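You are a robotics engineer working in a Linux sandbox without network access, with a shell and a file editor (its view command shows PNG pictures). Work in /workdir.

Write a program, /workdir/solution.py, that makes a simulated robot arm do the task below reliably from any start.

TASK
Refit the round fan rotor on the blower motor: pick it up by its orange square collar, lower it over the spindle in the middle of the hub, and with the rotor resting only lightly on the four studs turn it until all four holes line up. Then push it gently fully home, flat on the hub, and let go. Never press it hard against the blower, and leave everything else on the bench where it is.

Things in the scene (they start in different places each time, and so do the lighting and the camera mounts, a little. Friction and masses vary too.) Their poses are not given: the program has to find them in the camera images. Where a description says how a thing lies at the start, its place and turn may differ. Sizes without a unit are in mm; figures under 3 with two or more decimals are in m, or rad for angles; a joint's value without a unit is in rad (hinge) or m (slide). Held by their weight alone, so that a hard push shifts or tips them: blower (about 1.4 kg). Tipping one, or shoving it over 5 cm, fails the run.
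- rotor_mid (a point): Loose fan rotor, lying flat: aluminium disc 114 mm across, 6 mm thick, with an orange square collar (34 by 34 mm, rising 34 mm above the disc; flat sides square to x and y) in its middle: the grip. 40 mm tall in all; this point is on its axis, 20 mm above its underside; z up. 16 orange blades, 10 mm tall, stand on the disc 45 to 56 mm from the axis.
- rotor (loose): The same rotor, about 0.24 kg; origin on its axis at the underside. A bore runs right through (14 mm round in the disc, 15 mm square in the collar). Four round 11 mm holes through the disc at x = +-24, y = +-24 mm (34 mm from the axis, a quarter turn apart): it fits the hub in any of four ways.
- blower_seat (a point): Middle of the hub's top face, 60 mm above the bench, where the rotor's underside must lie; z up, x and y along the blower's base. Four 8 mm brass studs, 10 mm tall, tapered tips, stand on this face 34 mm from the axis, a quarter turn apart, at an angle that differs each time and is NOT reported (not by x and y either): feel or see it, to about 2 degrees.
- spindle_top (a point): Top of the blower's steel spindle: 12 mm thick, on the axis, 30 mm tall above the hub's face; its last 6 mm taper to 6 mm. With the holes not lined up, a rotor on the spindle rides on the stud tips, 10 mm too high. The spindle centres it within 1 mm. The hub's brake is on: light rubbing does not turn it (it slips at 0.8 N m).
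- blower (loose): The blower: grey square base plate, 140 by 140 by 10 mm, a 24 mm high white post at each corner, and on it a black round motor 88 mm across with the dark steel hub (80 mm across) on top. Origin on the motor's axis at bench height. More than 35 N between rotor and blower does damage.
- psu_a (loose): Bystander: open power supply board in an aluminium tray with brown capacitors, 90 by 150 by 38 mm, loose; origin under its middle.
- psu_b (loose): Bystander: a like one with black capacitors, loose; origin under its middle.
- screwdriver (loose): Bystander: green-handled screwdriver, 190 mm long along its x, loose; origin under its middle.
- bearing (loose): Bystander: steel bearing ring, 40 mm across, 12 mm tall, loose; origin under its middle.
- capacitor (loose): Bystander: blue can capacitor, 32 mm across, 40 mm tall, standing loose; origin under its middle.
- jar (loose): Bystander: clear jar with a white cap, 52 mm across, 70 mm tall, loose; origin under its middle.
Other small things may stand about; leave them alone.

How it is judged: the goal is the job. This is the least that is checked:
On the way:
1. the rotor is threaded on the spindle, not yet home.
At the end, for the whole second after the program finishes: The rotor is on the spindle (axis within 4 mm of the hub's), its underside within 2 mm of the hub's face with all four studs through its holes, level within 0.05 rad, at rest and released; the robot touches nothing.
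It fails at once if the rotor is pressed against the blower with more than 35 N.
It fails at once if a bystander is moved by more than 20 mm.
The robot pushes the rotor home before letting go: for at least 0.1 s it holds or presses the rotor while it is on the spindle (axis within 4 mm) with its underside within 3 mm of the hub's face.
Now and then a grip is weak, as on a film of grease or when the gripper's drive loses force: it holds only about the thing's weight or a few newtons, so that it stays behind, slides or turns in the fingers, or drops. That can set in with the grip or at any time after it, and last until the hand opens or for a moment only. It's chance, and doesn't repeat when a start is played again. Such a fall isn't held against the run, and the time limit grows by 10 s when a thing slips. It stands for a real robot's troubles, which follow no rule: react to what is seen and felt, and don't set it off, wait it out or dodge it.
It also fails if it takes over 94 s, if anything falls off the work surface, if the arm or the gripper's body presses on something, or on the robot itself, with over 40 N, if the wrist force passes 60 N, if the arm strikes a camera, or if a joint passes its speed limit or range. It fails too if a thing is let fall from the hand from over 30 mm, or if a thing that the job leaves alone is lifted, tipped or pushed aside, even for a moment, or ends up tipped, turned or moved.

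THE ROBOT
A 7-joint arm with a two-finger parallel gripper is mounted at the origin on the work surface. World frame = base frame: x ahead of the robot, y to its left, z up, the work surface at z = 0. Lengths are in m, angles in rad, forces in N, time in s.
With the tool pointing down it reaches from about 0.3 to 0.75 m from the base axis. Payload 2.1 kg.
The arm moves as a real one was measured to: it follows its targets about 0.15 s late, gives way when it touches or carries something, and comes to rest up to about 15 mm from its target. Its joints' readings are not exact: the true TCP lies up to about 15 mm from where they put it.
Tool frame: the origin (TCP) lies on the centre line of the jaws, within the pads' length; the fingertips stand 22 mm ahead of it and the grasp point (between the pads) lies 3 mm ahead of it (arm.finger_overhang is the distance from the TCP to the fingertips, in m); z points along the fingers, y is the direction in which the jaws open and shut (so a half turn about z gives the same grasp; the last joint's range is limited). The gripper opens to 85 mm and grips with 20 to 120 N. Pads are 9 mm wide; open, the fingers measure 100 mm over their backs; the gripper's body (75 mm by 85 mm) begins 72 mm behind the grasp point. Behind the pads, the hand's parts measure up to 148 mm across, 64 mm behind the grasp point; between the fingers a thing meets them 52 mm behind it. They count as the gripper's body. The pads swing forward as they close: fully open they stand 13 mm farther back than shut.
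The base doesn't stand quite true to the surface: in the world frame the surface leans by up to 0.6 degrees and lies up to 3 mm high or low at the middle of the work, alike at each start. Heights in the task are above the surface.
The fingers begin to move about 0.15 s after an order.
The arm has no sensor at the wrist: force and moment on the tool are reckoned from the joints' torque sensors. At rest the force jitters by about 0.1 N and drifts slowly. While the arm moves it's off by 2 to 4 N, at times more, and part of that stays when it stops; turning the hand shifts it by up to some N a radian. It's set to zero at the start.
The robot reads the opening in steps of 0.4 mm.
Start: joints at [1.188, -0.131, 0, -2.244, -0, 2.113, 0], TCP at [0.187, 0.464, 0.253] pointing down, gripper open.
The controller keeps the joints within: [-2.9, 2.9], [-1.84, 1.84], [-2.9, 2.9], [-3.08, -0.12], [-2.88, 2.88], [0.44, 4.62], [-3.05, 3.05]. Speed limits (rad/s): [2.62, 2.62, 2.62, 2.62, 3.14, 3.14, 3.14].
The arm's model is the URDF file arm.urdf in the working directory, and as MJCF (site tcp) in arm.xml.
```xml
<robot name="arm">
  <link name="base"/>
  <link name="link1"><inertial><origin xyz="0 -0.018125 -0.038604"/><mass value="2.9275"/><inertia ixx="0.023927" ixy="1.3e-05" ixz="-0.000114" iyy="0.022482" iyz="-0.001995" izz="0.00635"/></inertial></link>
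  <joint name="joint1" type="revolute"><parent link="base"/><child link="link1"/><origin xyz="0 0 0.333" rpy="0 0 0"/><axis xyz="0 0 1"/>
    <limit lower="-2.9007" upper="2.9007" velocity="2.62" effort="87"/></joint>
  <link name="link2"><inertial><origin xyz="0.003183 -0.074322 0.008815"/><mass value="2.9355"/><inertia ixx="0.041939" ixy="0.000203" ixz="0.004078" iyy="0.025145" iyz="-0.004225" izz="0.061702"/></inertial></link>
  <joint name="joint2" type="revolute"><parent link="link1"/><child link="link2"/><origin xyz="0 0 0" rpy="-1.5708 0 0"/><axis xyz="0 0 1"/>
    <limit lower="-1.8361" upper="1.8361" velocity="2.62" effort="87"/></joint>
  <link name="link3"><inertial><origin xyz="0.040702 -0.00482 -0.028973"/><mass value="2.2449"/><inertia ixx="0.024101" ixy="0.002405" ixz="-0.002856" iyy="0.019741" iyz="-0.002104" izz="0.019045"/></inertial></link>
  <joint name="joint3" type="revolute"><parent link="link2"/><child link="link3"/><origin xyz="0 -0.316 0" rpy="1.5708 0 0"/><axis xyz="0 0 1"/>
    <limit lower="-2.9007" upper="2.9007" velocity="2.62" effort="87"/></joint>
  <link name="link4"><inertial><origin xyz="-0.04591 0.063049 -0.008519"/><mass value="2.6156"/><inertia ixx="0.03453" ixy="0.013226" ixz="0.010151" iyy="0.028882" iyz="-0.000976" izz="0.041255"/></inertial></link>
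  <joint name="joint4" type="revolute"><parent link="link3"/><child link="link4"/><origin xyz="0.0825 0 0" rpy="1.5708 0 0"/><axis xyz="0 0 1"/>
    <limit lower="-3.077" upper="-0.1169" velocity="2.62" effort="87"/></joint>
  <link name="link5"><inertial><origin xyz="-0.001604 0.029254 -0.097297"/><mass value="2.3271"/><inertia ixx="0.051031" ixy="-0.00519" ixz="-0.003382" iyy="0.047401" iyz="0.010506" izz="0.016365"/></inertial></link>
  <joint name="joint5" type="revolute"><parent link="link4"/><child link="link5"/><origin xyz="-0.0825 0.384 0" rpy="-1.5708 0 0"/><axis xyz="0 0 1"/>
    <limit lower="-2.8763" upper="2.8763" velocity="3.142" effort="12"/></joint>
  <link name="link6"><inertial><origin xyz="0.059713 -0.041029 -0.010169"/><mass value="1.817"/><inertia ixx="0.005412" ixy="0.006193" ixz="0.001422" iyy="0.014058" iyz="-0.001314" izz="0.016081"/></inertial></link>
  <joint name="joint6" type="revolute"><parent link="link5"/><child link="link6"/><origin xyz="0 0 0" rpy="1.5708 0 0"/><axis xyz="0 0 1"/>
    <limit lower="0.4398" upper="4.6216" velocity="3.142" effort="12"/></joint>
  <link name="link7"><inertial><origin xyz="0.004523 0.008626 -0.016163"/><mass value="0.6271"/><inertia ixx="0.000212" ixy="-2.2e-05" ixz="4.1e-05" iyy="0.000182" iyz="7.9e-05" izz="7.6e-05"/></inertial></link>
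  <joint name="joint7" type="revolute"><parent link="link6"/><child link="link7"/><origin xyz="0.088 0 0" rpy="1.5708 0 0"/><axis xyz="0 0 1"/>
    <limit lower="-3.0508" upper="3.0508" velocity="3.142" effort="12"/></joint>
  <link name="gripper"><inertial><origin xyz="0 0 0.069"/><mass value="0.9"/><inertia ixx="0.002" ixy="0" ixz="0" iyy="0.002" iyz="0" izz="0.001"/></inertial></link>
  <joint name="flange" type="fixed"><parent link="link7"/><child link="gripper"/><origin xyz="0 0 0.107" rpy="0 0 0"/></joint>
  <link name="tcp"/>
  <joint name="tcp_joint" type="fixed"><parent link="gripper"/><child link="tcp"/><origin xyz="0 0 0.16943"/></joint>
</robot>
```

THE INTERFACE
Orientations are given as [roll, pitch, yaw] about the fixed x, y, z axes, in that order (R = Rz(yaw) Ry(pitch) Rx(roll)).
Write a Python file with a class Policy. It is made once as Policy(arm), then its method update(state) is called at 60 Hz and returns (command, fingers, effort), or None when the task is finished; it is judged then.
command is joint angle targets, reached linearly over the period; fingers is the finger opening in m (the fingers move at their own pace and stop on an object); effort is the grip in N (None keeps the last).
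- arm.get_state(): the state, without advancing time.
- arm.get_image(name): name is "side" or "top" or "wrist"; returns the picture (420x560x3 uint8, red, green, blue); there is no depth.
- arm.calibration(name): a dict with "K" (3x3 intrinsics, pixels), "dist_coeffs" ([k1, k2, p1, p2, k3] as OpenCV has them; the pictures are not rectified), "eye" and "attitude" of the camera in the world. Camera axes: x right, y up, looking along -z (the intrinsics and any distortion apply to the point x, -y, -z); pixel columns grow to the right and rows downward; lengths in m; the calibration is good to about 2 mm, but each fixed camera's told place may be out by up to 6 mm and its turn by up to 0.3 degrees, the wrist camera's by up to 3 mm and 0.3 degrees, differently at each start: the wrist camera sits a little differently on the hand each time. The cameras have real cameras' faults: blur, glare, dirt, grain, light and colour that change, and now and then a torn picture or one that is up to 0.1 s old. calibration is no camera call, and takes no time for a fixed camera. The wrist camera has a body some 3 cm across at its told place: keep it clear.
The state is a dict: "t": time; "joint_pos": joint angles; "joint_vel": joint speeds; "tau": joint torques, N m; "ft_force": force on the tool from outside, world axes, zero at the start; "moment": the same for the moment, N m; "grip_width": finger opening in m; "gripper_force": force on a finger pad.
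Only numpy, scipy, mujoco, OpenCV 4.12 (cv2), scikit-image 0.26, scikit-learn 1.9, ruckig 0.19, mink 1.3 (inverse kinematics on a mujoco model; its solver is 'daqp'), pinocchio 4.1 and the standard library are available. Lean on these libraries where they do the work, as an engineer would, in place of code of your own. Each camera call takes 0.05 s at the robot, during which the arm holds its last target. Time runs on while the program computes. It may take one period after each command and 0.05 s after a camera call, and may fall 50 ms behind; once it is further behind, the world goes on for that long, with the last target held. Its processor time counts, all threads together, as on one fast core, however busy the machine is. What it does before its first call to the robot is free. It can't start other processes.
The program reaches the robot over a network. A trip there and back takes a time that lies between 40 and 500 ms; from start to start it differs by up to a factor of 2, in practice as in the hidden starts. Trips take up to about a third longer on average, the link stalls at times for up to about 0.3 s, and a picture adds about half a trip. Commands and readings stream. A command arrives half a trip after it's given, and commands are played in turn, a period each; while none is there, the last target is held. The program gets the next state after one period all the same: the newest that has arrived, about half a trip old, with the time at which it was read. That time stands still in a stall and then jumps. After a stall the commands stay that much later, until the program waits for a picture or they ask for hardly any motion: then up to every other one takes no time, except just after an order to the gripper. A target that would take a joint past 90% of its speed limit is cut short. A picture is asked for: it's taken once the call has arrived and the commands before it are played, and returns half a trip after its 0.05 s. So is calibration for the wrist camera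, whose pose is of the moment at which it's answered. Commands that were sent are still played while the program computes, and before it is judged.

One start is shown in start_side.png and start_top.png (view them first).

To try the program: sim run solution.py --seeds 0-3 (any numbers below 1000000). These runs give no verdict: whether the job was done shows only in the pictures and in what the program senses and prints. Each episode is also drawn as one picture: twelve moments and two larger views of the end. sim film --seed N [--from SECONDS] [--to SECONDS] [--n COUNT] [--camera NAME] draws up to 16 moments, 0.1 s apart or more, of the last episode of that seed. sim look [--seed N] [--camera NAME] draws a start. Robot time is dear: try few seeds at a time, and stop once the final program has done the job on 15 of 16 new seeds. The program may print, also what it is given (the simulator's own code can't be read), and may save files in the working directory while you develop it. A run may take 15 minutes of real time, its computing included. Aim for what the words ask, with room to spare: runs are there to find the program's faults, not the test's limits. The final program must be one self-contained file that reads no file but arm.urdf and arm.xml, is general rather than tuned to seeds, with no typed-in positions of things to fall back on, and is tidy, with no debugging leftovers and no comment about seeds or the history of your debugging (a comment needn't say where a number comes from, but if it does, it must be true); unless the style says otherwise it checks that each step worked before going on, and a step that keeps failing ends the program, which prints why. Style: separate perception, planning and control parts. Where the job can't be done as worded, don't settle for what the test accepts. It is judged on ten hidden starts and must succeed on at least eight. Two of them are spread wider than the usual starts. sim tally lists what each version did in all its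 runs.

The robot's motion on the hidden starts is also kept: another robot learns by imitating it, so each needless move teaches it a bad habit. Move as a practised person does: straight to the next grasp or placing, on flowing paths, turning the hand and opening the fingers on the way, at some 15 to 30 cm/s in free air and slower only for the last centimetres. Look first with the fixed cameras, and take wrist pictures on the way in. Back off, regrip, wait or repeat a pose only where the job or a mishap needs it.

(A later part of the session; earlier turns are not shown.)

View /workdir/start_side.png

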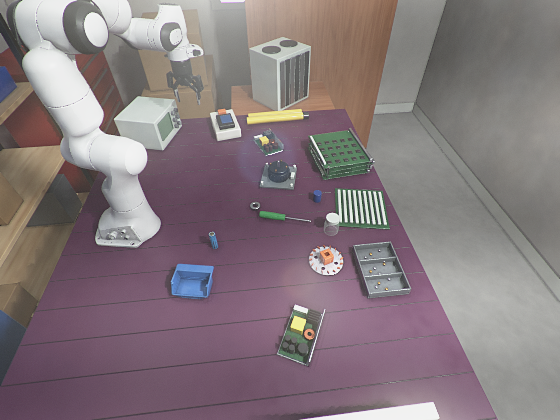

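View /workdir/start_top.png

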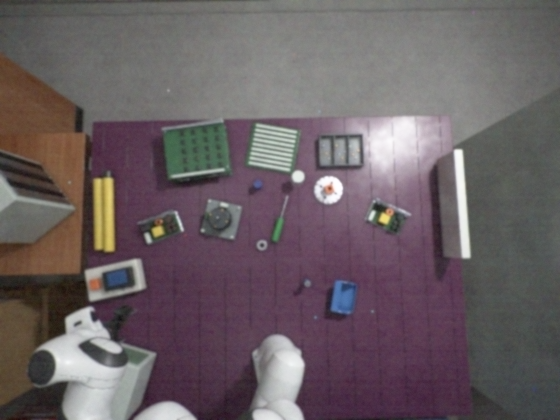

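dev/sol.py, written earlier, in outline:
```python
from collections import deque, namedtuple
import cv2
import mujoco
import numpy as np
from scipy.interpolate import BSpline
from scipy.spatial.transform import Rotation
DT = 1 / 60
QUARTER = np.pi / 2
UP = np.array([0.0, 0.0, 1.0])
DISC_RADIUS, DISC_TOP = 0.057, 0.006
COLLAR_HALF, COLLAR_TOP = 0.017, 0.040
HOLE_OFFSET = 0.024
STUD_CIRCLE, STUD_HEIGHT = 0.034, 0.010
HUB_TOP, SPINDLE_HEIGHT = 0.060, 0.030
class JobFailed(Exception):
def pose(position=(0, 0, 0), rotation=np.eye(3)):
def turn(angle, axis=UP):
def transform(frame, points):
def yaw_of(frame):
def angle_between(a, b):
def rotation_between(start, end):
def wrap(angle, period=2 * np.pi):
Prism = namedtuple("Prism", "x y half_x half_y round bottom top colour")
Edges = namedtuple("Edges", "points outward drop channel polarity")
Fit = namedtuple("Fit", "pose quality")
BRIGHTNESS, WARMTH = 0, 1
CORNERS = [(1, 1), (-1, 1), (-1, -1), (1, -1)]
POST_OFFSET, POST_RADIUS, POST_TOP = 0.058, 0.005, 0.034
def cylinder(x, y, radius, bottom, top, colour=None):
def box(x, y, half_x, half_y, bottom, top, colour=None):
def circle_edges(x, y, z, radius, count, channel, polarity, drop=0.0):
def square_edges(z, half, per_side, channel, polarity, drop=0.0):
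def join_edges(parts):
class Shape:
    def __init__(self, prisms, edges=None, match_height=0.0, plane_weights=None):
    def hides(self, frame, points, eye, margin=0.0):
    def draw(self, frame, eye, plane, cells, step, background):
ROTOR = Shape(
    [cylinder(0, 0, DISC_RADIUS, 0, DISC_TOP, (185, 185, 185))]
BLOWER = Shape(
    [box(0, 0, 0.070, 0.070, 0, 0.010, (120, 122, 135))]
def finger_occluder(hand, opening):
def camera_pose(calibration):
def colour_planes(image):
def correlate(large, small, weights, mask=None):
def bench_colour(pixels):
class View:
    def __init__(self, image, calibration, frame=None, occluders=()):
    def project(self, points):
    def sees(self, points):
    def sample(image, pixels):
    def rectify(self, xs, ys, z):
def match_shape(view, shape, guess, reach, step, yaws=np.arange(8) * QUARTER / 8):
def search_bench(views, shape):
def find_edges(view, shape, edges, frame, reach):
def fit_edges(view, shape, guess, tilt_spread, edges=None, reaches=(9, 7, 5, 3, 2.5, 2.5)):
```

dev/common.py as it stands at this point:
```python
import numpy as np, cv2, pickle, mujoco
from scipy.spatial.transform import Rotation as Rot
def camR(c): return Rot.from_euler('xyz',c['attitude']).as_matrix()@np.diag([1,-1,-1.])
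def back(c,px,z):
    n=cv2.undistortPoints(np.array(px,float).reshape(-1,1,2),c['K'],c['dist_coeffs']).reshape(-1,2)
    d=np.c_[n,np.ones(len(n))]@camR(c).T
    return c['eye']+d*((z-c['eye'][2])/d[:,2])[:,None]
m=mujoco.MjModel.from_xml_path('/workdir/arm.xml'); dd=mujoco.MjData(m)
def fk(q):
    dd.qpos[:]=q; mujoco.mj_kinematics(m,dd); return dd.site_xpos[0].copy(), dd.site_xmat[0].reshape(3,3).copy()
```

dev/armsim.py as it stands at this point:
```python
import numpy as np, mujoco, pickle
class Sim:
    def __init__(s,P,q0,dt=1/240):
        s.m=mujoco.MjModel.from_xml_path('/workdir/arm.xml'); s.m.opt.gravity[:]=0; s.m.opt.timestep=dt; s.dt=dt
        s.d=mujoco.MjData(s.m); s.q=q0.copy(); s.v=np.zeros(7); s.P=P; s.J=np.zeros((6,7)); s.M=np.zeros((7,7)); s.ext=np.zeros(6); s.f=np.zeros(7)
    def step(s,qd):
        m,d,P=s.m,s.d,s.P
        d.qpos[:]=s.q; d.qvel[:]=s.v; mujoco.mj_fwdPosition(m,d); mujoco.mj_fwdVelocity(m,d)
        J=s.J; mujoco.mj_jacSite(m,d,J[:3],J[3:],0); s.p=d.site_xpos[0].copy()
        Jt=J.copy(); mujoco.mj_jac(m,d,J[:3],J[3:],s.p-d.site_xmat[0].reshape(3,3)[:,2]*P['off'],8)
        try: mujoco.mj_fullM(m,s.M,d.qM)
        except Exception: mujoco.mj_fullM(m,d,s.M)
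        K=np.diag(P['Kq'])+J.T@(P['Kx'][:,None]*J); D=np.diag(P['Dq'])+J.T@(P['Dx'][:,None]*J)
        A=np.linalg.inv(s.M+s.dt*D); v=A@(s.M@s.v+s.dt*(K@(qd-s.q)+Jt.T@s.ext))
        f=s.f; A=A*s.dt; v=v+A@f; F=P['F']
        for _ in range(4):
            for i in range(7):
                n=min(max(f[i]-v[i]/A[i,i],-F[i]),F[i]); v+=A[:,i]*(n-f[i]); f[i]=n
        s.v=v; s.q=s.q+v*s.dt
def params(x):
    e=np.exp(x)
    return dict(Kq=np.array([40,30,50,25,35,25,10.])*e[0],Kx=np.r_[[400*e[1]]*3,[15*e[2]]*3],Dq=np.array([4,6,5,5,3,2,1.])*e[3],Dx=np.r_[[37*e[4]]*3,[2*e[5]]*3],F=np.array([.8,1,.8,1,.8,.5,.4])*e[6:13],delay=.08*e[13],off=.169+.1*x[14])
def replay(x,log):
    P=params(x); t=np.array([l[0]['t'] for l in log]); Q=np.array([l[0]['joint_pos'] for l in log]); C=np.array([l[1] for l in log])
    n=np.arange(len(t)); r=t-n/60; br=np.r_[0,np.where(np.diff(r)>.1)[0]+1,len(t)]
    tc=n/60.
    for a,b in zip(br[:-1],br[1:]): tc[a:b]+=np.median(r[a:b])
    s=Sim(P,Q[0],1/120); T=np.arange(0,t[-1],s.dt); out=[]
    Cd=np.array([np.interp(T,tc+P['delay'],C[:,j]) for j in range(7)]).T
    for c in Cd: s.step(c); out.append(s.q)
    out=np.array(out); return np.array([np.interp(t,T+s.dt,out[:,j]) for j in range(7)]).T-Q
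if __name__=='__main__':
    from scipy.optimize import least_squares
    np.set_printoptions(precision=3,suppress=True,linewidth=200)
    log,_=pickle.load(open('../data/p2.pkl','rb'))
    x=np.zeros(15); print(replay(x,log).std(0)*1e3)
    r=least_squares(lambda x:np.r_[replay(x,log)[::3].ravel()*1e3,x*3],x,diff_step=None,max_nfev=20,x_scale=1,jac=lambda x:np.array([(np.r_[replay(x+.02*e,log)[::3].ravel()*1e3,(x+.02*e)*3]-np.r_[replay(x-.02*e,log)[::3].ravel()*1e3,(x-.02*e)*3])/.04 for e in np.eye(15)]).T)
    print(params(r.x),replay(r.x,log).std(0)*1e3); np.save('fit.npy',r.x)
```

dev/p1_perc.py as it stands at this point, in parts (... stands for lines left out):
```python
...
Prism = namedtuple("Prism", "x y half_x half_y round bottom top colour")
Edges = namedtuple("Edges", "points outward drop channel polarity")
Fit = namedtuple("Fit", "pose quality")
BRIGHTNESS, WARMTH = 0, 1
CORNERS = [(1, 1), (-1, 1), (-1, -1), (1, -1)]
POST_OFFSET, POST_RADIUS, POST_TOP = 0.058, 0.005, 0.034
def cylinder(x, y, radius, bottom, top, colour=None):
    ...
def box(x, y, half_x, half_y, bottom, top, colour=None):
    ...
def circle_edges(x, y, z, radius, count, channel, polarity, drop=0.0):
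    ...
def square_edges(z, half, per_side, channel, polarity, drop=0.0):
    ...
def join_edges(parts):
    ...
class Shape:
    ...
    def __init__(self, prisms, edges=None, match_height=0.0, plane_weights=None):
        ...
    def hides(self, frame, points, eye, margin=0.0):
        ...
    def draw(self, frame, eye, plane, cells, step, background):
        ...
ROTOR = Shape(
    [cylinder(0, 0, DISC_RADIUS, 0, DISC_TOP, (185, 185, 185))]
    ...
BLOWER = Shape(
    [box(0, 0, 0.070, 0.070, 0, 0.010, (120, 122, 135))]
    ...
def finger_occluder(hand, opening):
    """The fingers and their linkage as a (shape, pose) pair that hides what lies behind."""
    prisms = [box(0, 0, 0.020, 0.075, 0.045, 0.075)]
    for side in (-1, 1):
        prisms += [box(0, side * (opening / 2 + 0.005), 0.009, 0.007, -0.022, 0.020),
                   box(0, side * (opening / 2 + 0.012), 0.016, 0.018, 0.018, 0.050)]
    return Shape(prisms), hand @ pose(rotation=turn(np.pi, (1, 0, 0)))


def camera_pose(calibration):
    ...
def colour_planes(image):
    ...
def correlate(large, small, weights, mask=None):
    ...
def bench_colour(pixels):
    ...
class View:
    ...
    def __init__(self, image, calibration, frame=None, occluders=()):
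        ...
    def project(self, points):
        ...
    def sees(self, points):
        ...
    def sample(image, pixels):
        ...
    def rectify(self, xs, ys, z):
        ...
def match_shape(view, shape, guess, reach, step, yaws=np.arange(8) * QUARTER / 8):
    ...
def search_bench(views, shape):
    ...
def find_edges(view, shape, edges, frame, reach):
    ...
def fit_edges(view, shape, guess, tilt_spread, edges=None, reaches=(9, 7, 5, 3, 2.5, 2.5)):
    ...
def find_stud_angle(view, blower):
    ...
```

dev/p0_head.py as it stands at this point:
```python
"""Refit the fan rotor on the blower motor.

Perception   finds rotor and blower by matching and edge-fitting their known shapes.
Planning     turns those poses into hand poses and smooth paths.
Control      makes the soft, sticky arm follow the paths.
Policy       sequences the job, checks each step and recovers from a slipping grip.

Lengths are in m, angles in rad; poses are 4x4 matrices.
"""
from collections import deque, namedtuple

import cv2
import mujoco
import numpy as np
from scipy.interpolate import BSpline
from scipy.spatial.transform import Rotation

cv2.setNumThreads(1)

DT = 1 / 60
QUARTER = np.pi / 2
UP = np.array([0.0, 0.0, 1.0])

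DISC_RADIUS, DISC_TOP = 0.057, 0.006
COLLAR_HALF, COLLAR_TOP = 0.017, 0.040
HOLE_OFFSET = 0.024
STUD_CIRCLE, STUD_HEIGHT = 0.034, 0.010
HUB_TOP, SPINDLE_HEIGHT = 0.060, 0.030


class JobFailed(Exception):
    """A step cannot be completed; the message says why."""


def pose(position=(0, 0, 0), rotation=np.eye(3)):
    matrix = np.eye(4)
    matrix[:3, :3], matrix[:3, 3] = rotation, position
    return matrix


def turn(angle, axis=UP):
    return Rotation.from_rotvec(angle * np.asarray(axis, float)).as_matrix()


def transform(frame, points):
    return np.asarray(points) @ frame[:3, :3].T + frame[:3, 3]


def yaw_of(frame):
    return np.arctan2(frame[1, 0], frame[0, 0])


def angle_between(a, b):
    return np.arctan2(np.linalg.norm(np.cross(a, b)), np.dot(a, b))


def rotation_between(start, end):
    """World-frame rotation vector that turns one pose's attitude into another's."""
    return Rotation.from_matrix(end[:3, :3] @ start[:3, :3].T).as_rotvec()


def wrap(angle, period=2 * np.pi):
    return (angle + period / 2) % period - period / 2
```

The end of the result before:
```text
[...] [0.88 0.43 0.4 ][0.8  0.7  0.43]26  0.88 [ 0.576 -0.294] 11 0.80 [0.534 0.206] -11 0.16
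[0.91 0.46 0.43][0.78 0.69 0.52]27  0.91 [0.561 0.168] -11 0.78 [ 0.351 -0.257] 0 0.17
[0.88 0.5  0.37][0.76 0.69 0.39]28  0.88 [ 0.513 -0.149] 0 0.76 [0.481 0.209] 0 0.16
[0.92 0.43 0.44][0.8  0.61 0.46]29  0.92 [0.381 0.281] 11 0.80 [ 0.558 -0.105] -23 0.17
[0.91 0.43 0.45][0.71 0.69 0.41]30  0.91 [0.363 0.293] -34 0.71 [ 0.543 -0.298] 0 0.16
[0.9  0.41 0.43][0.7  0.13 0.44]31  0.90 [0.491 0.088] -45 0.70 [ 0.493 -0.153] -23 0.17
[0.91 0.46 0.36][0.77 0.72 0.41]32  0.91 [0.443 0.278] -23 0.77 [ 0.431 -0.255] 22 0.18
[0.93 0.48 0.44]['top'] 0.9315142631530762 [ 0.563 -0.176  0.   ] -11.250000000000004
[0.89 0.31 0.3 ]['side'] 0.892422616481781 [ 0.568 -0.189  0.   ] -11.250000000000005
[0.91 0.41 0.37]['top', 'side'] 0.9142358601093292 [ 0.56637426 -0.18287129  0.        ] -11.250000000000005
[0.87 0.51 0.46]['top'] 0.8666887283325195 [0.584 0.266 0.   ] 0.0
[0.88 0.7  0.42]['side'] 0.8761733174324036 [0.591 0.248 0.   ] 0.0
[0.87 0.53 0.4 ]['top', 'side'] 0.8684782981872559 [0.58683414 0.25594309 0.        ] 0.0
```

```bash
cd /workdir; for s in 1 2 3 4 5 6 $(seq 10 33); do sim look --seed $s --camera side; done | tail -1; cd dev; cat > t_side.py <<'E'
from sol import *
import pickle,time
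d=pickle.load(open('../data/probe0.pkl','rb'))
tiles=[]
for i in range(33,63):
    im=cv2.imread(f'../pics/look_{i}.png')[...,::-1].copy(); v=View(im,d['side'][1]); t=time.time(); o=im.copy(); s=''
    for sh in (ROTOR,BLOWER):
        f=search_bench([v],sh); s+=' %.2f %s %.0f'%(f.quality,np.round(f.pose[:2,3],3),np.degrees(yaw_of(f.pose)))
        for p in v.project(transform(f.pose,sh.edges.points[::12])): o[int(round(p[1])),int(round(p[0]))]=(0,255,0)
    print(i,s,'%.2f'%(time.time()-t)); tiles.append(o[120:340,170:400])
cv2.imwrite('../m.png',np.vstack([np.hstack(tiles[i:i+6]) for i in range(0,30,6)])[...,::-1])
E
python3 t_side.py
```

View /workdir/m.png

```text
picture: /workdir/pics/look_62.png
[0.89 0.3  0.26][0.88 0.71 0.42]33  0.89 [ 0.568 -0.189] -11 0.88 [0.591 0.248] 0 0.18
[0.9  0.38 0.36][0.9  0.59 0.53]34  0.90 [ 0.551 -0.277] -11 0.90 [0.448 0.125] 0 0.18
[0.86 0.49 0.39][0.85 0.47 0.52]35  0.86 [ 0.546 -0.172] 11 0.85 [0.551 0.155] -11 0.19
[0.82 0.48 0.55][0.78 0.52 0.49]36  0.82 [ 0.531 -0.259] -45 0.78 [0.551 0.274] -11 0.19
[0.87 0.43 0.35][0.86 0.55 0.4 ]37  0.87 [ 0.511 -0.237] 34 0.86 [0.478 0.176] -23 0.18
[0.79 0.42 0.41][0.85 0.42 0.42]38  0.79 [0.491 0.265] -11 0.85 [ 0.451 -0.24 ] -11 0.17
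[0.82 0.39 0.4 ][0.88 0.45 0.5 ]39  0.82 [0.618 0.118] 11 0.88 [ 0.473 -0.252] 11 0.18
[0.78 0.46 0.43][0.85 0.52 0.48]40  0.78 [0.499 0.289] -11 0.85 [ 0.441 -0.26 ] -23 0.25
[0.84 0.36 0.32][0.86 0.58 0.52]41  0.84 [0.341 0.281] -23 0.86 [ 0.54  -0.328] 11 0.19
[0.89 0.41 0.36][0.89 0.52 0.63]42  0.89 [ 0.494 -0.169] 0 0.89 [0.539 0.131] -23 0.19
[0.76 0.39 0.39][0.89 0.52 0.64]43  0.76 [0.546 0.146] 22 0.89 [ 0.455 -0.333] 11 0.19
[0.89 0.44 0.37][0.81 0.55 0.64]44  0.89 [ 0.413 -0.272] -45 0.81 [0.458 0.101] -23 0.20
[0.89 0.34 0.37][0.88 0.56 0.41]45  0.89 [ 0.553 -0.272] -34 0.88 [0.59  0.241] 11 0.17
[0.8  0.39 0.41][0.85 0.45 0.4 ]46  0.80 [0.463 0.271] 11 0.85 [ 0.496 -0.109] 0 0.18
[0.88 0.43 0.37][0.86 0.45 0.53]47  0.88 [ 0.371 -0.194] 0 0.86 [0.603 0.078] 11 0.17
[0.9  0.44 0.26][0.88 0.49 0.58]48  0.90 [ 0.506 -0.194] 34 0.88 [0.526 0.116] 0 0.19
[0.9  0.48 0.38][0.89 0.45 0.5 ]49  0.90 [ 0.521 -0.322] 22 0.89 [0.411 0.158] 22 0.20
[0.76 0.4  0.39][0.84 0.45 0.42]50  0.76 [0.481 0.083] 0 0.84 [ 0.546 -0.27 ] -23 0.18
[0.82 0.37 0.41][0.85 0.44 0.41]51  0.82 [0.471 0.193] -23 0.85 [ 0.506 -0.172] -11 0.18
[0.91 0.48 0.41][0.89 0.42 0.39]52  0.91 [ 0.546 -0.349] -45 0.89 [0.451 0.188] 0 0.18
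[0.86 0.39 0.4 ][0.88 0.52 0.46]53  0.86 [0.436 0.193] 11 0.88 [ 0.393 -0.315] -11 0.17
[0.85 0.44 0.37][0.84 0.56 0.64]54  0.85 [0.528 0.203] 0 0.84 [ 0.498 -0.237] 0 0.18
[0.85 0.39 0.37][0.8  0.66 0.53]55  0.85 [0.483 0.108] 22 0.80 [ 0.428 -0.131] -11 0.19
[0.86 0.44 0.39][0.84 0.45 0.42]56  0.86 [ 0.568 -0.294] 11 0.84 [0.511 0.193] -11 0.22
[0.88 0.44 0.4 ][0.87 0.47 0.43]57  0.88 [0.586 0.168] -11 0.87 [ 0.376 -0.245] 0 0.19
[0.88 0.43 0.41][0.85 0.46 0.48]58  0.88 [ 0.508 -0.137] 0 0.85 [0.486 0.2  ] 0 0.19
[0.82 0.43 0.39][0.87 0.55 0.57]59  0.82 [0.393 0.236] 11 0.87 [ 0.556 -0.142] -23 0.19
[0.83 0.38 0.37][0.82 0.45 0.53]60  0.83 [0.384 0.271] -23 0.82 [ 0.561 -0.323] 0 0.24
[0.81 0.41 0.38][0.87 0.44 0.45]61  0.81 [0.491 0.058] 34 0.87 [ 0.483 -0.175] -23 0.17
[0.85 0.38 0.4 ][0.87 0.48 0.43]62  0.85 [0.446 0.286] -23 0.87 [ 0.433 -0.235] 22 0.16
```

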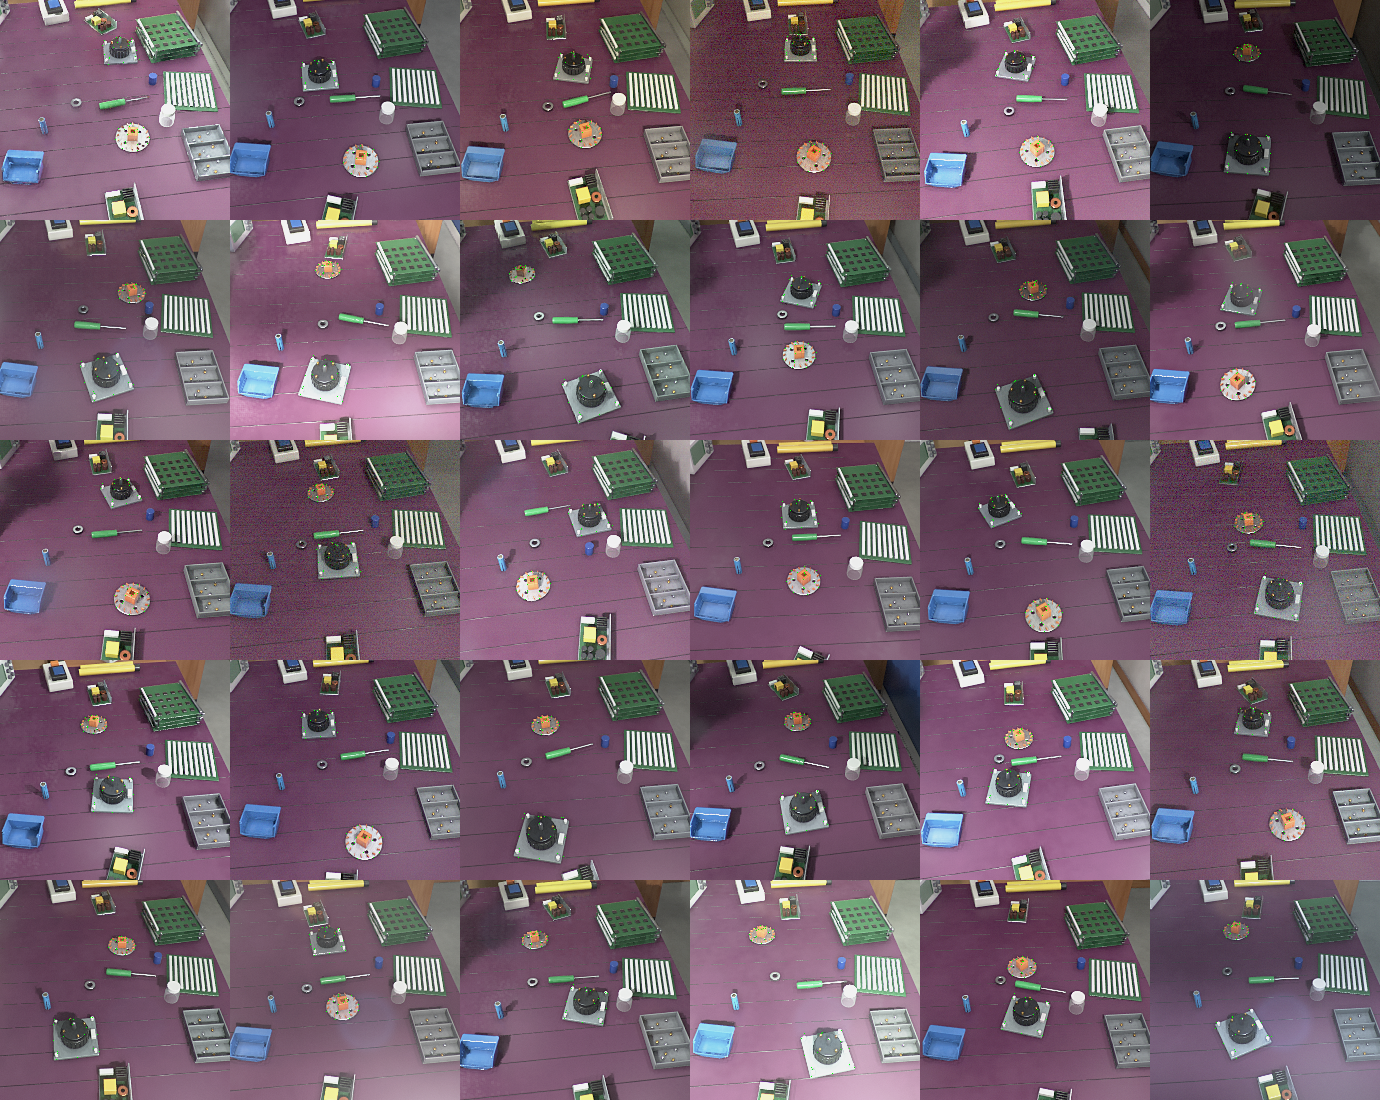

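```bash
cd /workdir/dev; sed -i '/#DBG/d' p1_perc.py; cat p0_head.py p1_perc.py > sol.py; cat > t_w.py <<'E'
from sol import *
import pickle,time
from common import fk
np.set_printoptions(precision=2,suppress=True,linewidth=200)
log,pics=pickle.load(open('../data/p2.pkl','rb'))
tiles=[]
def draw(v,sh,f,edges=None):
    o=cv2.resize(v.image,None,fx=2,fy=2,interpolation=cv2.INTER_CUBIC)
    pts,n,off,c=find_edges(v,sh,edges or sh.edges,f,2.5)
    for p,oo in zip(v.project(pts),off): cv2.circle(o,tuple(int(x) for x in np.rint(p*2+.5)),1,(0,255,0) if abs(oo)<1 else (255,0,0),-1)
    return o
for k,sh,g in ((0,BLOWER,(.587,.256,0)),(1,BLOWER,(.587,.256,0)),(4,ROTOR,(.566,-.183,0)),(7,ROTOR,(.566,-.183,0)),(8,ROTOR,(.566,-.183,0))):
    c,im,cal,st=pics[k]; p,R=fk(st['joint_pos']); t=time.time()
    v=View(im,cal,None,[finger_occluder(pose(p,R),.085)])
    m=match_shape(v,sh,np.array(g),.035,.002); t1=time.time()
    f=fit_edges(v,sh,m.pose,.03)
    print('%.2f %.2f'%(m.quality,f.quality),m.pose[:3,3]*1e3,f.pose[:3,3]*1e3,Rotation.from_matrix(f.pose[:3,:3]).as_euler('xyz',degrees=True),t1-t,time.time()-t1)
    if sh is BLOWER: a,s=find_stud_angle(v,f.pose); print(np.degrees(a+yaw_of(f.pose)),s)
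    tiles.append(draw(v,sh,f.pose)[100:740,260:860])
tiles.append(tiles[0]*0)
cv2.imwrite('../m.png',np.vstack([np.hstack(tiles[i:i+3]) for i in (0,3)])[...,::-1])
E
python3 t_w.py
```

View /workdir/m.png

```text
0.77 0.68 [601. 248.   0.] [600.85 248.19   6.67] [-0.17 -0.77 -4.54] 0.11052298545837402 0.020596742630004883
-2.0407918066819373 61.001682
0.78 0.68 [599. 250.   0.] [599.29 249.48   6.15] [-0.3  -0.76 -4.56] 0.10432648658752441 0.021379470825195312
-1.559968285210902 60.39325
0.90 0.99 [ 578. -199.    0.] [ 576.   -198.28    7.48] [-0.69  0.89 78.02] 0.1145331859588623 0.019570350646972656
0.88 0.97 [ 576. -197.    0.] [ 576.04 -196.75    7.42] [-0.7   0.84 78.1 ] 0.11709308624267578 0.01853632926940918
0.87 0.97 [ 576. -197.    0.] [ 576.05 -196.59    7.55] [-0.86  0.86 78.06] 0.1167445182800293 0.01794910430908203
```

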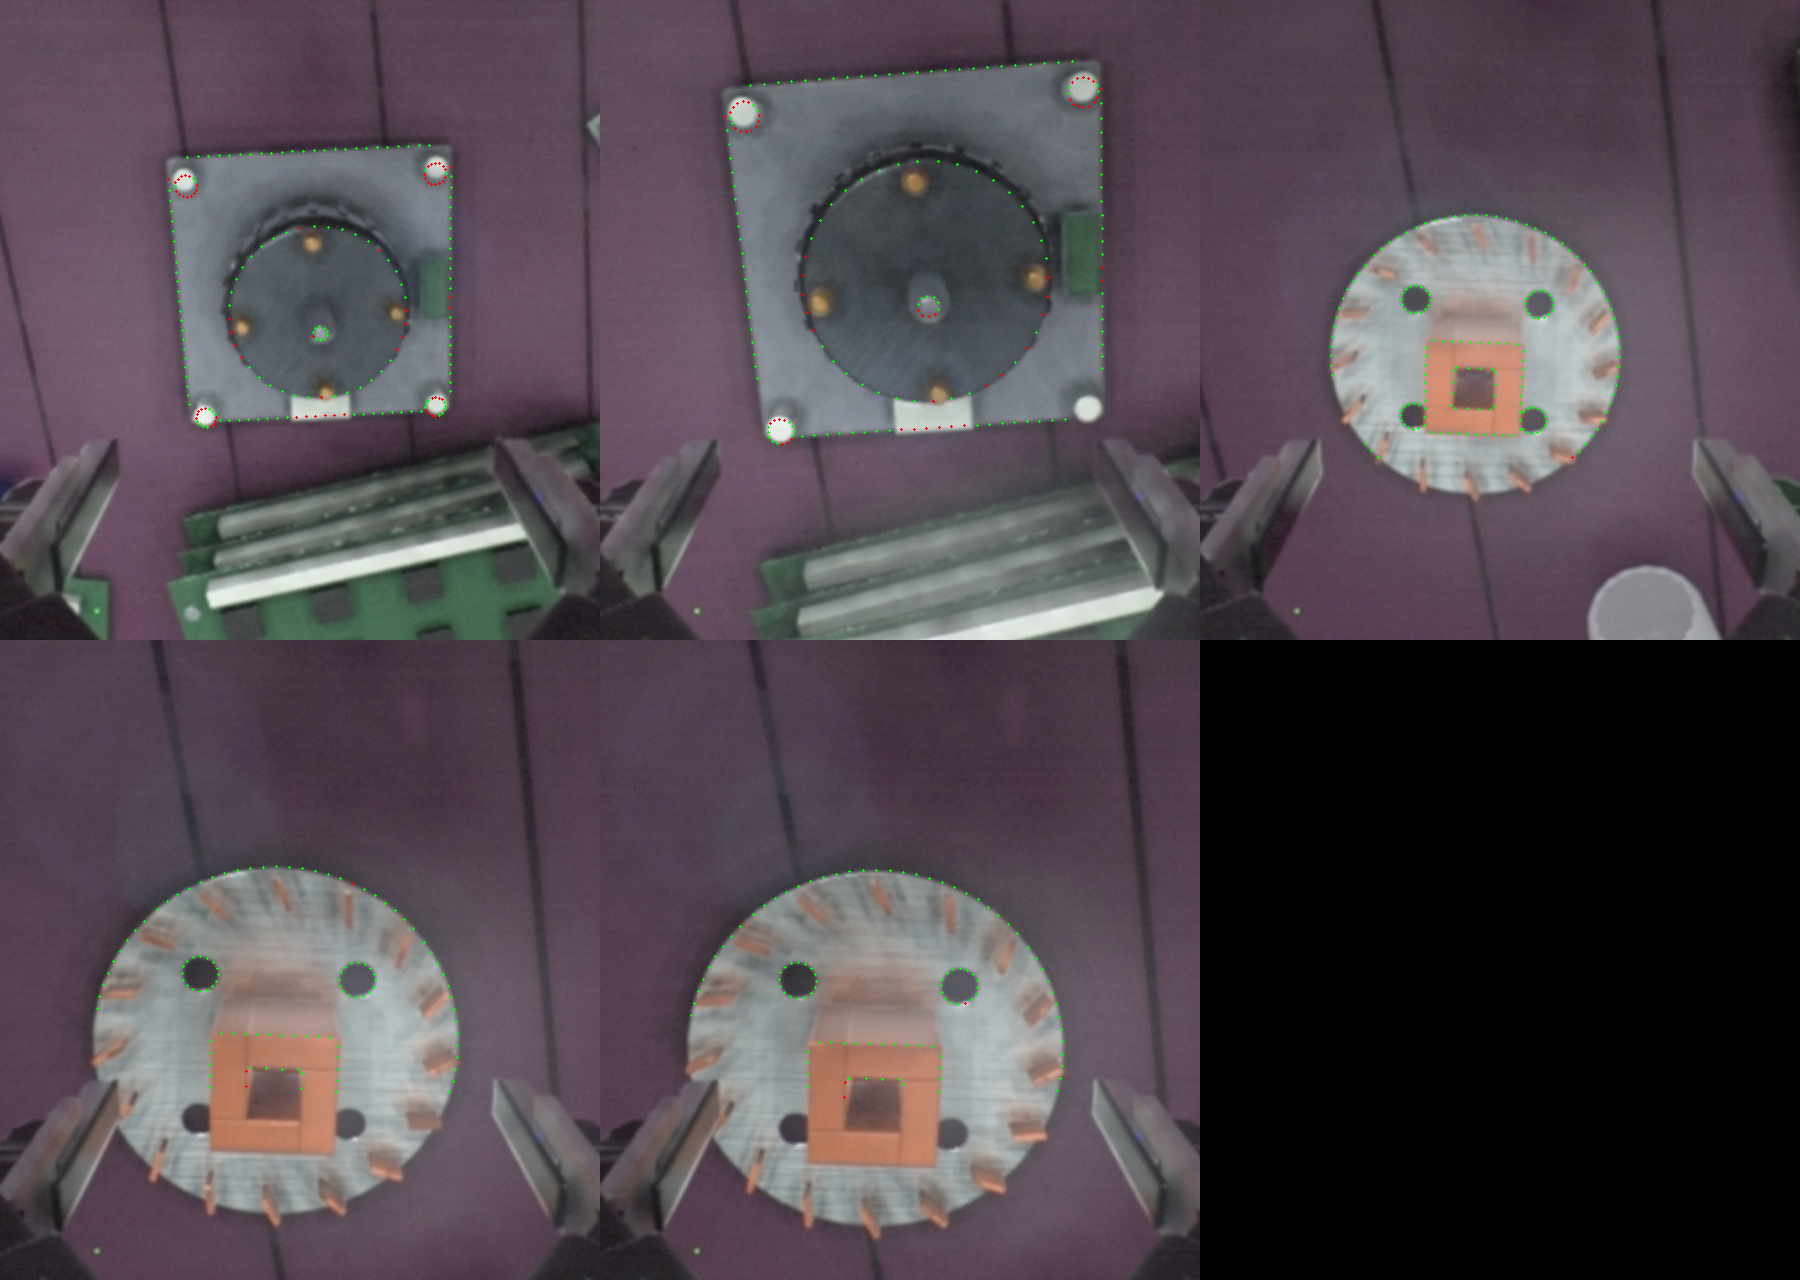

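```bash
cd /workdir/dev; cat > t_post.py <<'E'
from sol import *
import pickle
from common import fk
log,pics=pickle.load(open('../data/p2.pkl','rb'))
for off,top in ((.058,.034),(.06,.024),(.059,.024),(.06,.026),(.06,.022),(.06,.028),(.06,.034),(.061,.024)):
  for r in (.005,.0045):
    E=join_edges([square_edges(0.010, 0.070, 24, BRIGHTNESS, 0),circle_edges(0, 0, HUB_TOP, 0.040, 40, BRIGHTNESS, 0),circle_edges(0, 0, HUB_TOP + SPINDLE_HEIGHT, 0.003, 10, BRIGHTNESS, 1)]+ [circle_edges(a * off, b * off, top, r, 16,BRIGHTNESS, 1) for a, b in CORNERS])
    o=[]
    for k in (0,1):
        c,im,cal,st=pics[k]; v=View(im,cal)
        f=fit_edges(v,BLOWER,pose((.6,.249,.005),turn(-.08)),.03,E)
        offs=find_edges(v,BLOWER,E,f.pose,2.5)[2]
        o.append('%.2f %.2f %s %s'%(f.quality,np.abs(offs[-64:]).mean(),np.round(f.pose[:3,3]*1e3,1),np.round(Rotation.from_matrix(f.pose[:3,:3]).as_euler('xyz',degrees=True),2)))
    print(off,top,r,o)
E
python3 t_post.py
```

```text
0.058 0.034 0.005 ['0.68 1.51 [600.8 248.2   6.7] [-0.18 -0.74 -4.55]', '0.66 1.43 [599.3 249.5   6.1] [-0.33 -0.8  -4.42]']
0.058 0.034 0.0045 ['0.71 1.49 [600.8 248.2   6.8] [-0.25 -0.73 -4.53]', '0.70 1.39 [599.3 249.5   6. ] [-0.37 -0.79 -4.44]']
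0.06 0.024 0.005 ['0.88 0.41 [600.9 248.2   7.1] [-0.18 -0.75 -4.5 ]', '0.87 0.61 [599.4 249.6   6.6] [-0.32 -0.74 -4.4 ]']
0.06 0.024 0.0045 ['0.87 0.63 [600.8 248.2   7. ] [-0.15 -0.71 -4.53]', '0.87 0.61 [599.4 249.5   6.2] [-0.41 -0.68 -4.44]']
0.059 0.024 0.005 ['0.80 0.75 [600.9 248.2   7.3] [-0.18 -0.78 -4.52]', '0.79 0.90 [599.5 249.6   6.7] [-0.29 -0.77 -4.42]']
0.059 0.024 0.0045 ['0.82 0.71 [600.9 248.2   7.1] [-0.19 -0.79 -4.53]', '0.80 0.77 [599.4 249.6   6.6] [-0.32 -0.74 -4.4 ]']
0.06 0.026 0.005 ['0.88 0.53 [600.8 248.2   6.9] [-0.15 -0.75 -4.55]', '0.87 0.65 [599.3 249.5   6.2] [-0.37 -0.66 -4.41]']
0.06 0.026 0.0045 ['0.85 0.65 [600.8 248.2   7.1] [-0.2  -0.73 -4.55]', '0.85 0.68 [599.4 249.6   6.3] [-0.34 -0.69 -4.4 ]']
0.06 0.022 0.005 ['0.88 0.49 [600.9 248.2   7.4] [-0.2  -0.78 -4.51]', '0.81 0.76 [599.4 249.6   6.6] [-0.33 -0.77 -4.41]']
0.06 0.022 0.0045 ['0.88 0.54 [600.8 248.1   7.2] [-0.19 -0.76 -4.52]', '0.88 0.66 [599.4 249.6   6.6] [-0.38 -0.79 -4.4 ]']
0.06 0.028 0.005 ['0.88 0.44 [600.8 248.2   6.4] [-0.27 -0.76 -4.54]', '0.84 0.45 [599.4 249.5   5.5] [-0.4  -0.84 -4.42]']
0.06 0.028 0.0045 ['0.81 0.64 [600.8 248.2   6.7] [-0.22 -0.77 -4.53]', '0.78 0.79 [599.4 249.5   6. ] [-0.4  -0.73 -4.41]']
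0.06 0.034 0.005 ['0.68 1.51 [600.9 248.2   6.6] [-0.19 -0.83 -4.62]', '0.63 1.80 [599.4 249.5   5.9] [-0.41 -0.77 -4.49]']
0.06 0.034 0.0045 ['0.67 1.46 [600.9 248.2   6.6] [-0.23 -0.82 -4.59]', '0.65 1.68 [599.4 249.5   6. ] [-0.43 -0.77 -4.46]']
0.061 0.024 0.005 ['0.84 0.59 [601.  248.2   6.5] [-0.22 -0.74 -4.57]', '0.82 0.79 [599.4 249.5   6.1] [-0.41 -0.66 -4.42]']
0.061 0.024 0.0045 ['0.85 0.60 [601.  248.2   6.6] [-0.16 -0.76 -4.61]', '0.86 0.67 [599.4 249.5   6.2] [-0.4  -0.7  -4.41]']
```

```bash
cd /workdir/dev; sed -i 's/POST_OFFSET, POST_RADIUS, POST_TOP = .*/POST_OFFSET, POST_RADIUS, POST_TOP = 0.060, 0.005, 0.024/; s/box(0, 0, 0.020, 0.075, 0.045, 0.075)/box(0, 0, 0.020, 0.075, 0.070, 0.075)/' p1_perc.py; sed -i '/BSpline/d; s/^import mujoco/import mink\nimport mujoco/' p0_head.py
cat > p2_path.py <<'E'
# ---------------------------------------------------------------- planning

class Stroke:
    """A straight move with a turn, at a steady speed between two smooth ramps."""

    def __init__(self, shift, rotation, speed, turn_speed, ramp):
        self.shift, self.rotation = shift, rotation
        cruise = max(np.linalg.norm(shift) / speed, np.linalg.norm(rotation) / turn_speed)
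        self.ramp = max(min(ramp, np.sqrt(cruise * ramp)), 0.15)
        self.cruise = max(cruise, self.ramp)
        self.duration = self.cruise + self.ramp
        self.time = 0.0

    def progress(self):
        def ramped(t):
            u = np.clip(t / self.ramp, 0, 1)
            return self.ramp * (u / 2 - np.sin(np.pi * u) / (2 * np.pi)) + max(t - self.ramp, 0)
        return min((ramped(self.time) - ramped(self.time - self.cruise)) / self.cruise, 1.0)


class Path:
    """The hand's reference pose: a sum of strokes, which blend where they overlap."""

    def __init__(self, start):
        self.origin, self.goal, self.pose = start.copy(), start.copy(), start.copy()
        self.strokes = []

    def add(self, goal, speed=0.28, turn_speed=1.3, ramp=0.55):
        self.strokes.append(Stroke(goal[:3, 3] - self.goal[:3, 3],
                                   rotation_between(self.goal, goal), speed, turn_speed, ramp))
        self.goal = goal.copy()

    def restart(self, start):
        self.__init__(start)

    def time_left(self):
        return max((stroke.duration - stroke.time for stroke in self.strokes), default=0.0)

    def advance(self):
        self.pose = self.origin.copy()
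        for stroke in self.strokes:
            stroke.time += DT
            share = stroke.progress()
            self.pose[:3, 3] += share * stroke.shift
            self.pose[:3, :3] = turn(share, stroke.rotation) @ self.pose[:3, :3]
        if self.time_left() <= 0:
            self.restart(self.goal)
        return self.pose


E
cat > p3_ctrl.py <<'E'
# ---------------------------------------------------------------- control

class Kinematics:
    """Forward and inverse kinematics of the TCP."""

    def __init__(self, start):
        self.model = mujoco.MjModel.from_xml_path("arm.xml")
        self.data = mujoco.MjData(self.model)
        self.configuration = mink.Configuration(self.model, np.array(start))
        self.task = mink.FrameTask("tcp", "site", position_cost=1.0, orientation_cost=0.5)
        self.elbow = mink.PostureTask(self.model, cost=[0, 0, 0.1, 0, 0, 0, 0], gain=0.05)
        self.elbow.set_target(np.array(start))
        self.limits = [mink.ConfigurationLimit(self.model, min_distance_from_limits=0.08)]

    def forward(self, joints):
        self.data.qpos[:] = joints
        mujoco.mj_kinematics(self.model, self.data)
        return pose(self.data.site_xpos[0], self.data.site_xmat[0].reshape(3, 3))

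    def jacobian(self, joints):
        self.forward(joints)
        mujoco.mj_comPos(self.model, self.data)
        jacobian = np.zeros((6, 7))
        mujoco.mj_jacSite(self.model, self.data, jacobian[:3], jacobian[3:], 0)
        return jacobian

    def track(self, target):
        """Joint angles for a pose close to the previous one."""
        self.task.set_target(mink.SE3.from_matrix(target))
        for _ in range(2):
            step = mink.solve_ik(self.configuration, [self.task, self.elbow], 1.0, "daqp",
                                 damping=1e-6, limits=self.limits)
            self.configuration.integrate_inplace(step, 1.0)
        return self.configuration.q


class Servo:
    """Joint targets that make the hand follow a path despite sag and joint friction.

    The arm behaves as springs at the joints and at the hand, with dry friction in
    the joints; the figures below are fitted to its logged motion.
    """

    JOINT_STIFFNESS = np.array([20, 15, 25, 12.5, 17, 12.5, 5])
    HAND_STIFFNESS = np.array([750, 750, 750, 40, 40, 40])
    FRICTION = np.array([0.41, 0.65, 0.43, 0.61, 0.6, 0.72, 0.8])
    LAG_STEPS = 19
    FRICTION_SHARE, TRIM_GAIN, SNAP, V0 = 0.8, 1.5, 0.25, 0.01

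    def __init__(self, joints):
        self.kinematics = Kinematics(joints)
        self.hand = self.kinematics.forward(joints)
        self.path = Path(self.hand)
        self.history = deque([np.array(joints)] * self.LAG_STEPS, maxlen=self.LAG_STEPS)
        self.trim = np.zeros(6)
        self.assist = np.zeros(7)
        self.payload = 0.0
        self.trimmed_axes = np.ones(6)

    def observe(self, joints):
        self.joints = np.array(joints)
        self.hand = self.kinematics.forward(joints)

    def error(self):
        """Shift and turn that would take the hand to the end of its path."""
        return np.r_[self.path.goal[:3, 3] - self.hand[:3, 3],
                     rotation_between(self.hand, self.path.goal)]

    def command(self):
        reference = self.kinematics.track(self.path.advance())
        speed = (reference - self.history[-1]) / DT
        due, due_speed = self.history[0], (self.history[1] - self.history[0]) / DT
        self.history.append(reference)
        jacobian = self.kinematics.jacobian(reference)
        stiffness = np.diag(self.JOINT_STIFFNESS) + jacobian.T * self.HAND_STIFFNESS @ jacobian

        # The lag is known only roughly, so errors are trusted only along slow axes.
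        pace = np.abs(jacobian @ due_speed) / np.repeat([0.02, 0.1], 3)
        trust = self.trimmed_axes / (1 + pace ** 2 + (np.linalg.norm(pace) / 3) ** 2)
        error = trust * (jacobian @ (due - self.joints))
        limit = np.repeat([0.008, 0.03], 3)
        self.trim = np.clip(self.trim + self.TRIM_GAIN * DT * error, -limit, limit)

        pull = jacobian.T @ (self.HAND_STIFFNESS * error)
        direction = np.clip(speed / self.V0 + pull / (self.SNAP * self.FRICTION), -1, 1)
        self.assist += 0.25 * (self.FRICTION_SHARE * self.FRICTION * direction - self.assist)
        torque = self.assist + jacobian[2] * self.payload
        return (reference + np.linalg.solve(stiffness, torque)
                + np.linalg.lstsq(jacobian, self.trim, rcond=None)[0])


E
cat p0_head.py p1_perc.py p2_path.py p3_ctrl.py > sol.py; cp ../arm.xml .
cat > t_ctrl.py <<'E'
from sol import *
import armsim,sys,time
np.set_printoptions(precision=1,suppress=True,linewidth=200)
X=np.load('fit.npy')
def down(p,yaw): return pose(p,turn(yaw)@turn(np.pi,(1,0,0)))
def trial(seed,verbose=False):
    rng=np.random.default_rng(seed); P=armsim.params(X); P['F']=P['F']*rng.uniform(.8,1.3,7); n=int((P['delay']+rng.uniform(-.03,.06))*60)
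    q0=np.array([1.188,-.131,0,-2.244,0,2.113,0]); k=Kinematics(q0); sg=rng.choice([-1,1]); B=np.array([rng.uniform(.4,.6),sg*rng.uniform(.1,.3),.13]); yaw=-sg*1.+rng.uniform(-.5,.5)
    A=down(B+(0,-sg*.3,.02),yaw); pa=Path(k.forward(q0)); pa.add(A,5,20)
    for _ in range(60): q0=k.track(pa.advance())
    sim=armsim.Sim(P,q0,1/120); sim.ext[2]=-2.4*rng.uniform(.8,1.2); sv=Servo(q0); sv.payload=2.4; Q=deque([q0]*n); out=[]
    def run(N):
        for i in range(N):
            sv.observe(sim.q); Q.append(sv.command()); c=Q.popleft(); sim.step(c); sim.step(c)
            if verbose and i%6==0: print(sv.error()*1e3,sv.trim*1e3)
    sv.path.add(down(B+(0,-sg*.09,.03),yaw)); run(int(sv.path.time_left()*60)+30)
    y2=yaw+rng.uniform(-.7,.7)
    sv.path.add(down(B+(0,0,.005),y2),.2); run(int(sv.path.time_left()*60)+20); out.append(sv.error()); run(15); out.append(sv.error())
    d=rng.normal(0,.001,3); sv.path.add(down(B+d,y2),.2); sv.path.add(down(B+d-(0,0,.05),y2),.04,ramp=.3); run(45); out.append(sv.error()); run(30); out.append(sv.error())
    out=np.array(out)*1e3
    return np.c_[np.hypot(out[:,0],out[:,1]),np.hypot(out[:,3],out[:,4]),np.abs(out[:,5])]
def ev(kw):
    for k,v in kw.items(): setattr(Servo,k,v)
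    r=np.array([trial(s) for s in range(12)]); return str(kw)+'\n  mean '+str(r.mean(0).T.ravel())+'\n  max  '+str(r.max(0).T.ravel())
if __name__=='__main__':
    from multiprocessing import Pool
    base=dict(FRICTION_SHARE=.8,TRIM_GAIN=1.5,SNAP=.25,V0=.01,LAG_STEPS=19)
    V=[{},dict(FRICTION_SHARE=0),dict(TRIM_GAIN=0),dict(TRIM_GAIN=.7),dict(SNAP=1e3),dict(SNAP=.6),dict(SNAP=1e3,TRIM_GAIN=0),dict(FRICTION_SHARE=1),dict(V0=.03),dict(LAG_STEPS=23),dict(FRICTION_SHARE=.6),dict(SNAP=.6,TRIM_GAIN=.7)]
    for r in Pool(4).map(ev,[{**base,**v} for v in V]): print(r)
E
time OMP_NUM_THREADS=1 python3 t_ctrl.py
```

```text
{'FRICTION_SHARE': 0.8, 'TRIM_GAIN': 1.5, 'SNAP': 0.25, 'V0': 0.01, 'LAG_STEPS': 19}
  mean [ 1.5  1.4  1.8  0.7  8.9  7.3  4.5  4.3 17.   4.9  2.1  1.5]
  max  [ 2.4  2.3  4.3  1.8 15.9 14.  15.8 14.9 27.2 11.3  6.2  4.8]
{'FRICTION_SHARE': 0, 'TRIM_GAIN': 1.5, 'SNAP': 0.25, 'V0': 0.01, 'LAG_STEPS': 19}
  mean [ 3.1  2.4  1.4  1.1 13.7 12.5 15.8 12.8 25.1 14.   3.5  3.2]
  max  [ 8.1  6.7  3.9  2.5 26.3 24.7 23.7 29.9 50.7 34.4  8.   8.1]
{'FRICTION_SHARE': 0.8, 'TRIM_GAIN': 0, 'SNAP': 0.25, 'V0': 0.01, 'LAG_STEPS': 19}
  mean [ 1.7  1.2  1.6  0.8  4.   3.6  8.9 12.2 17.2  7.6  4.5  4.5]
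  max  [ 2.9  1.8  2.7  2.   7.4  6.9 14.5 16.3 26.  11.1  7.4  7.2]
{'FRICTION_SHARE': 0.8, 'TRIM_GAIN': 0.7, 'SNAP': 0.25, 'V0': 0.01, 'LAG_STEPS': 19}
  mean [ 1.5  1.3  1.4  1.   6.2  5.3  9.3  8.9 17.2  6.5  1.9  1.8]
  max  [ 2.5  1.8  3.6  2.3 11.2 10.3 13.1 14.7 26.1 11.1  4.5  4.3]
{'FRICTION_SHARE': 0.8, 'TRIM_GAIN': 1.5, 'SNAP': 1000.0, 'V0': 0.01, 'LAG_STEPS': 19}
  mean [ 1.6  1.8  2.1  1.2  9.9  9.3  3.7  3.4 18.3 13.8  2.5  2.5]
  max  [ 2.7  2.9  4.9  3.  17.  16.4 17.6 16.5 29.  22.9  7.3  7.3]
{'FRICTION_SHARE': 0.8, 'TRIM_GAIN': 1.5, 'SNAP': 0.6, 'V0': 0.01, 'LAG_STEPS': 19}
  mean [ 1.5  1.5  2.1  0.6  9.1  7.6  3.7  3.5 17.6  6.1  2.4  2.1]
  max  [ 2.3  2.4  4.4  2.1 16.1 14.5 17.3 16.8 27.7 12.3  5.2  4.8]
{'FRICTION_SHARE': 0.8, 'TRIM_GAIN': 0, 'SNAP': 1000.0, 'V0': 0.01, 'LAG_STEPS': 19}
  mean [ 2.   1.6  3.   2.7  4.4  4.3  5.6  5.8 18.3 15.8 13.  13. ]
  max  [ 3.   2.4  3.4  3.1  7.8  7.8  8.3  8.7 27.3 21.1 19.4 19.3]
{'FRICTION_SHARE': 1, 'TRIM_GAIN': 1.5, 'SNAP': 0.25, 'V0': 0.01, 'LAG_STEPS': 19}
  mean [ 1.2  1.3  2.3  0.8  5.   3.7  3.3  4.2 15.5  2.6  3.1  3. ]
  max  [ 2.7  2.2  3.9  1.5 10.6  7.8  8.6  8.4 22.4  5.5  6.1  5.5]
{'FRICTION_SHARE': 0.8, 'TRIM_GAIN': 1.5, 'SNAP': 0.25, 'V0': 0.03, 'LAG_STEPS': 19}
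  mean [ 1.3  1.3  1.5  0.7 10.   8.4  5.9  4.9 17.7  4.9  1.9  1.6]
  max  [ 2.2  2.1  3.8  1.6 17.5 15.9 16.4 14.7 28.5 12.   6.5  5.1]
{'FRICTION_SHARE': 0.8, 'TRIM_GAIN': 1.5, 'SNAP': 0.25, 'V0': 0.01, 'LAG_STEPS': 23}
  mean [ 1.4  1.5  1.5  0.9  8.6  7.4  6.2  5.5 20.  10.7  2.1  1.6]
  max  [ 2.2  2.7  4.2  1.7 15.6 13.6 16.6 15.1 30.2 17.4  4.3  3.2]
{'FRICTION_SHARE': 0.6, 'TRIM_GAIN': 1.5, 'SNAP': 0.25, 'V0': 0.01, 'LAG_STEPS': 19}
  mean [ 1.8  1.6  1.5  0.5 10.7  9.5  8.1  6.3 19.   7.2  2.5  2.1]
  max  [ 3.4  2.8  3.9  1.4 19.4 18.5 20.9 19.9 33.3 16.9  6.1  5.7]
{'FRICTION_SHARE': 0.8, 'TRIM_GAIN': 0.7, 'SNAP': 0.6, 'V0': 0.01, 'LAG_STEPS': 19}
  mean [ 1.5  1.4  2.2  0.8  6.4  5.6  6.4  7.9 17.9  7.6  2.6  2.7]
  max  [ 2.5  1.9  3.7  2.4 11.3 10.4 12.9 15.5 26.7 12.3  6.6  6.6]

real	0m24.655s
user	1m32.668s
sys	0m0.256s
```

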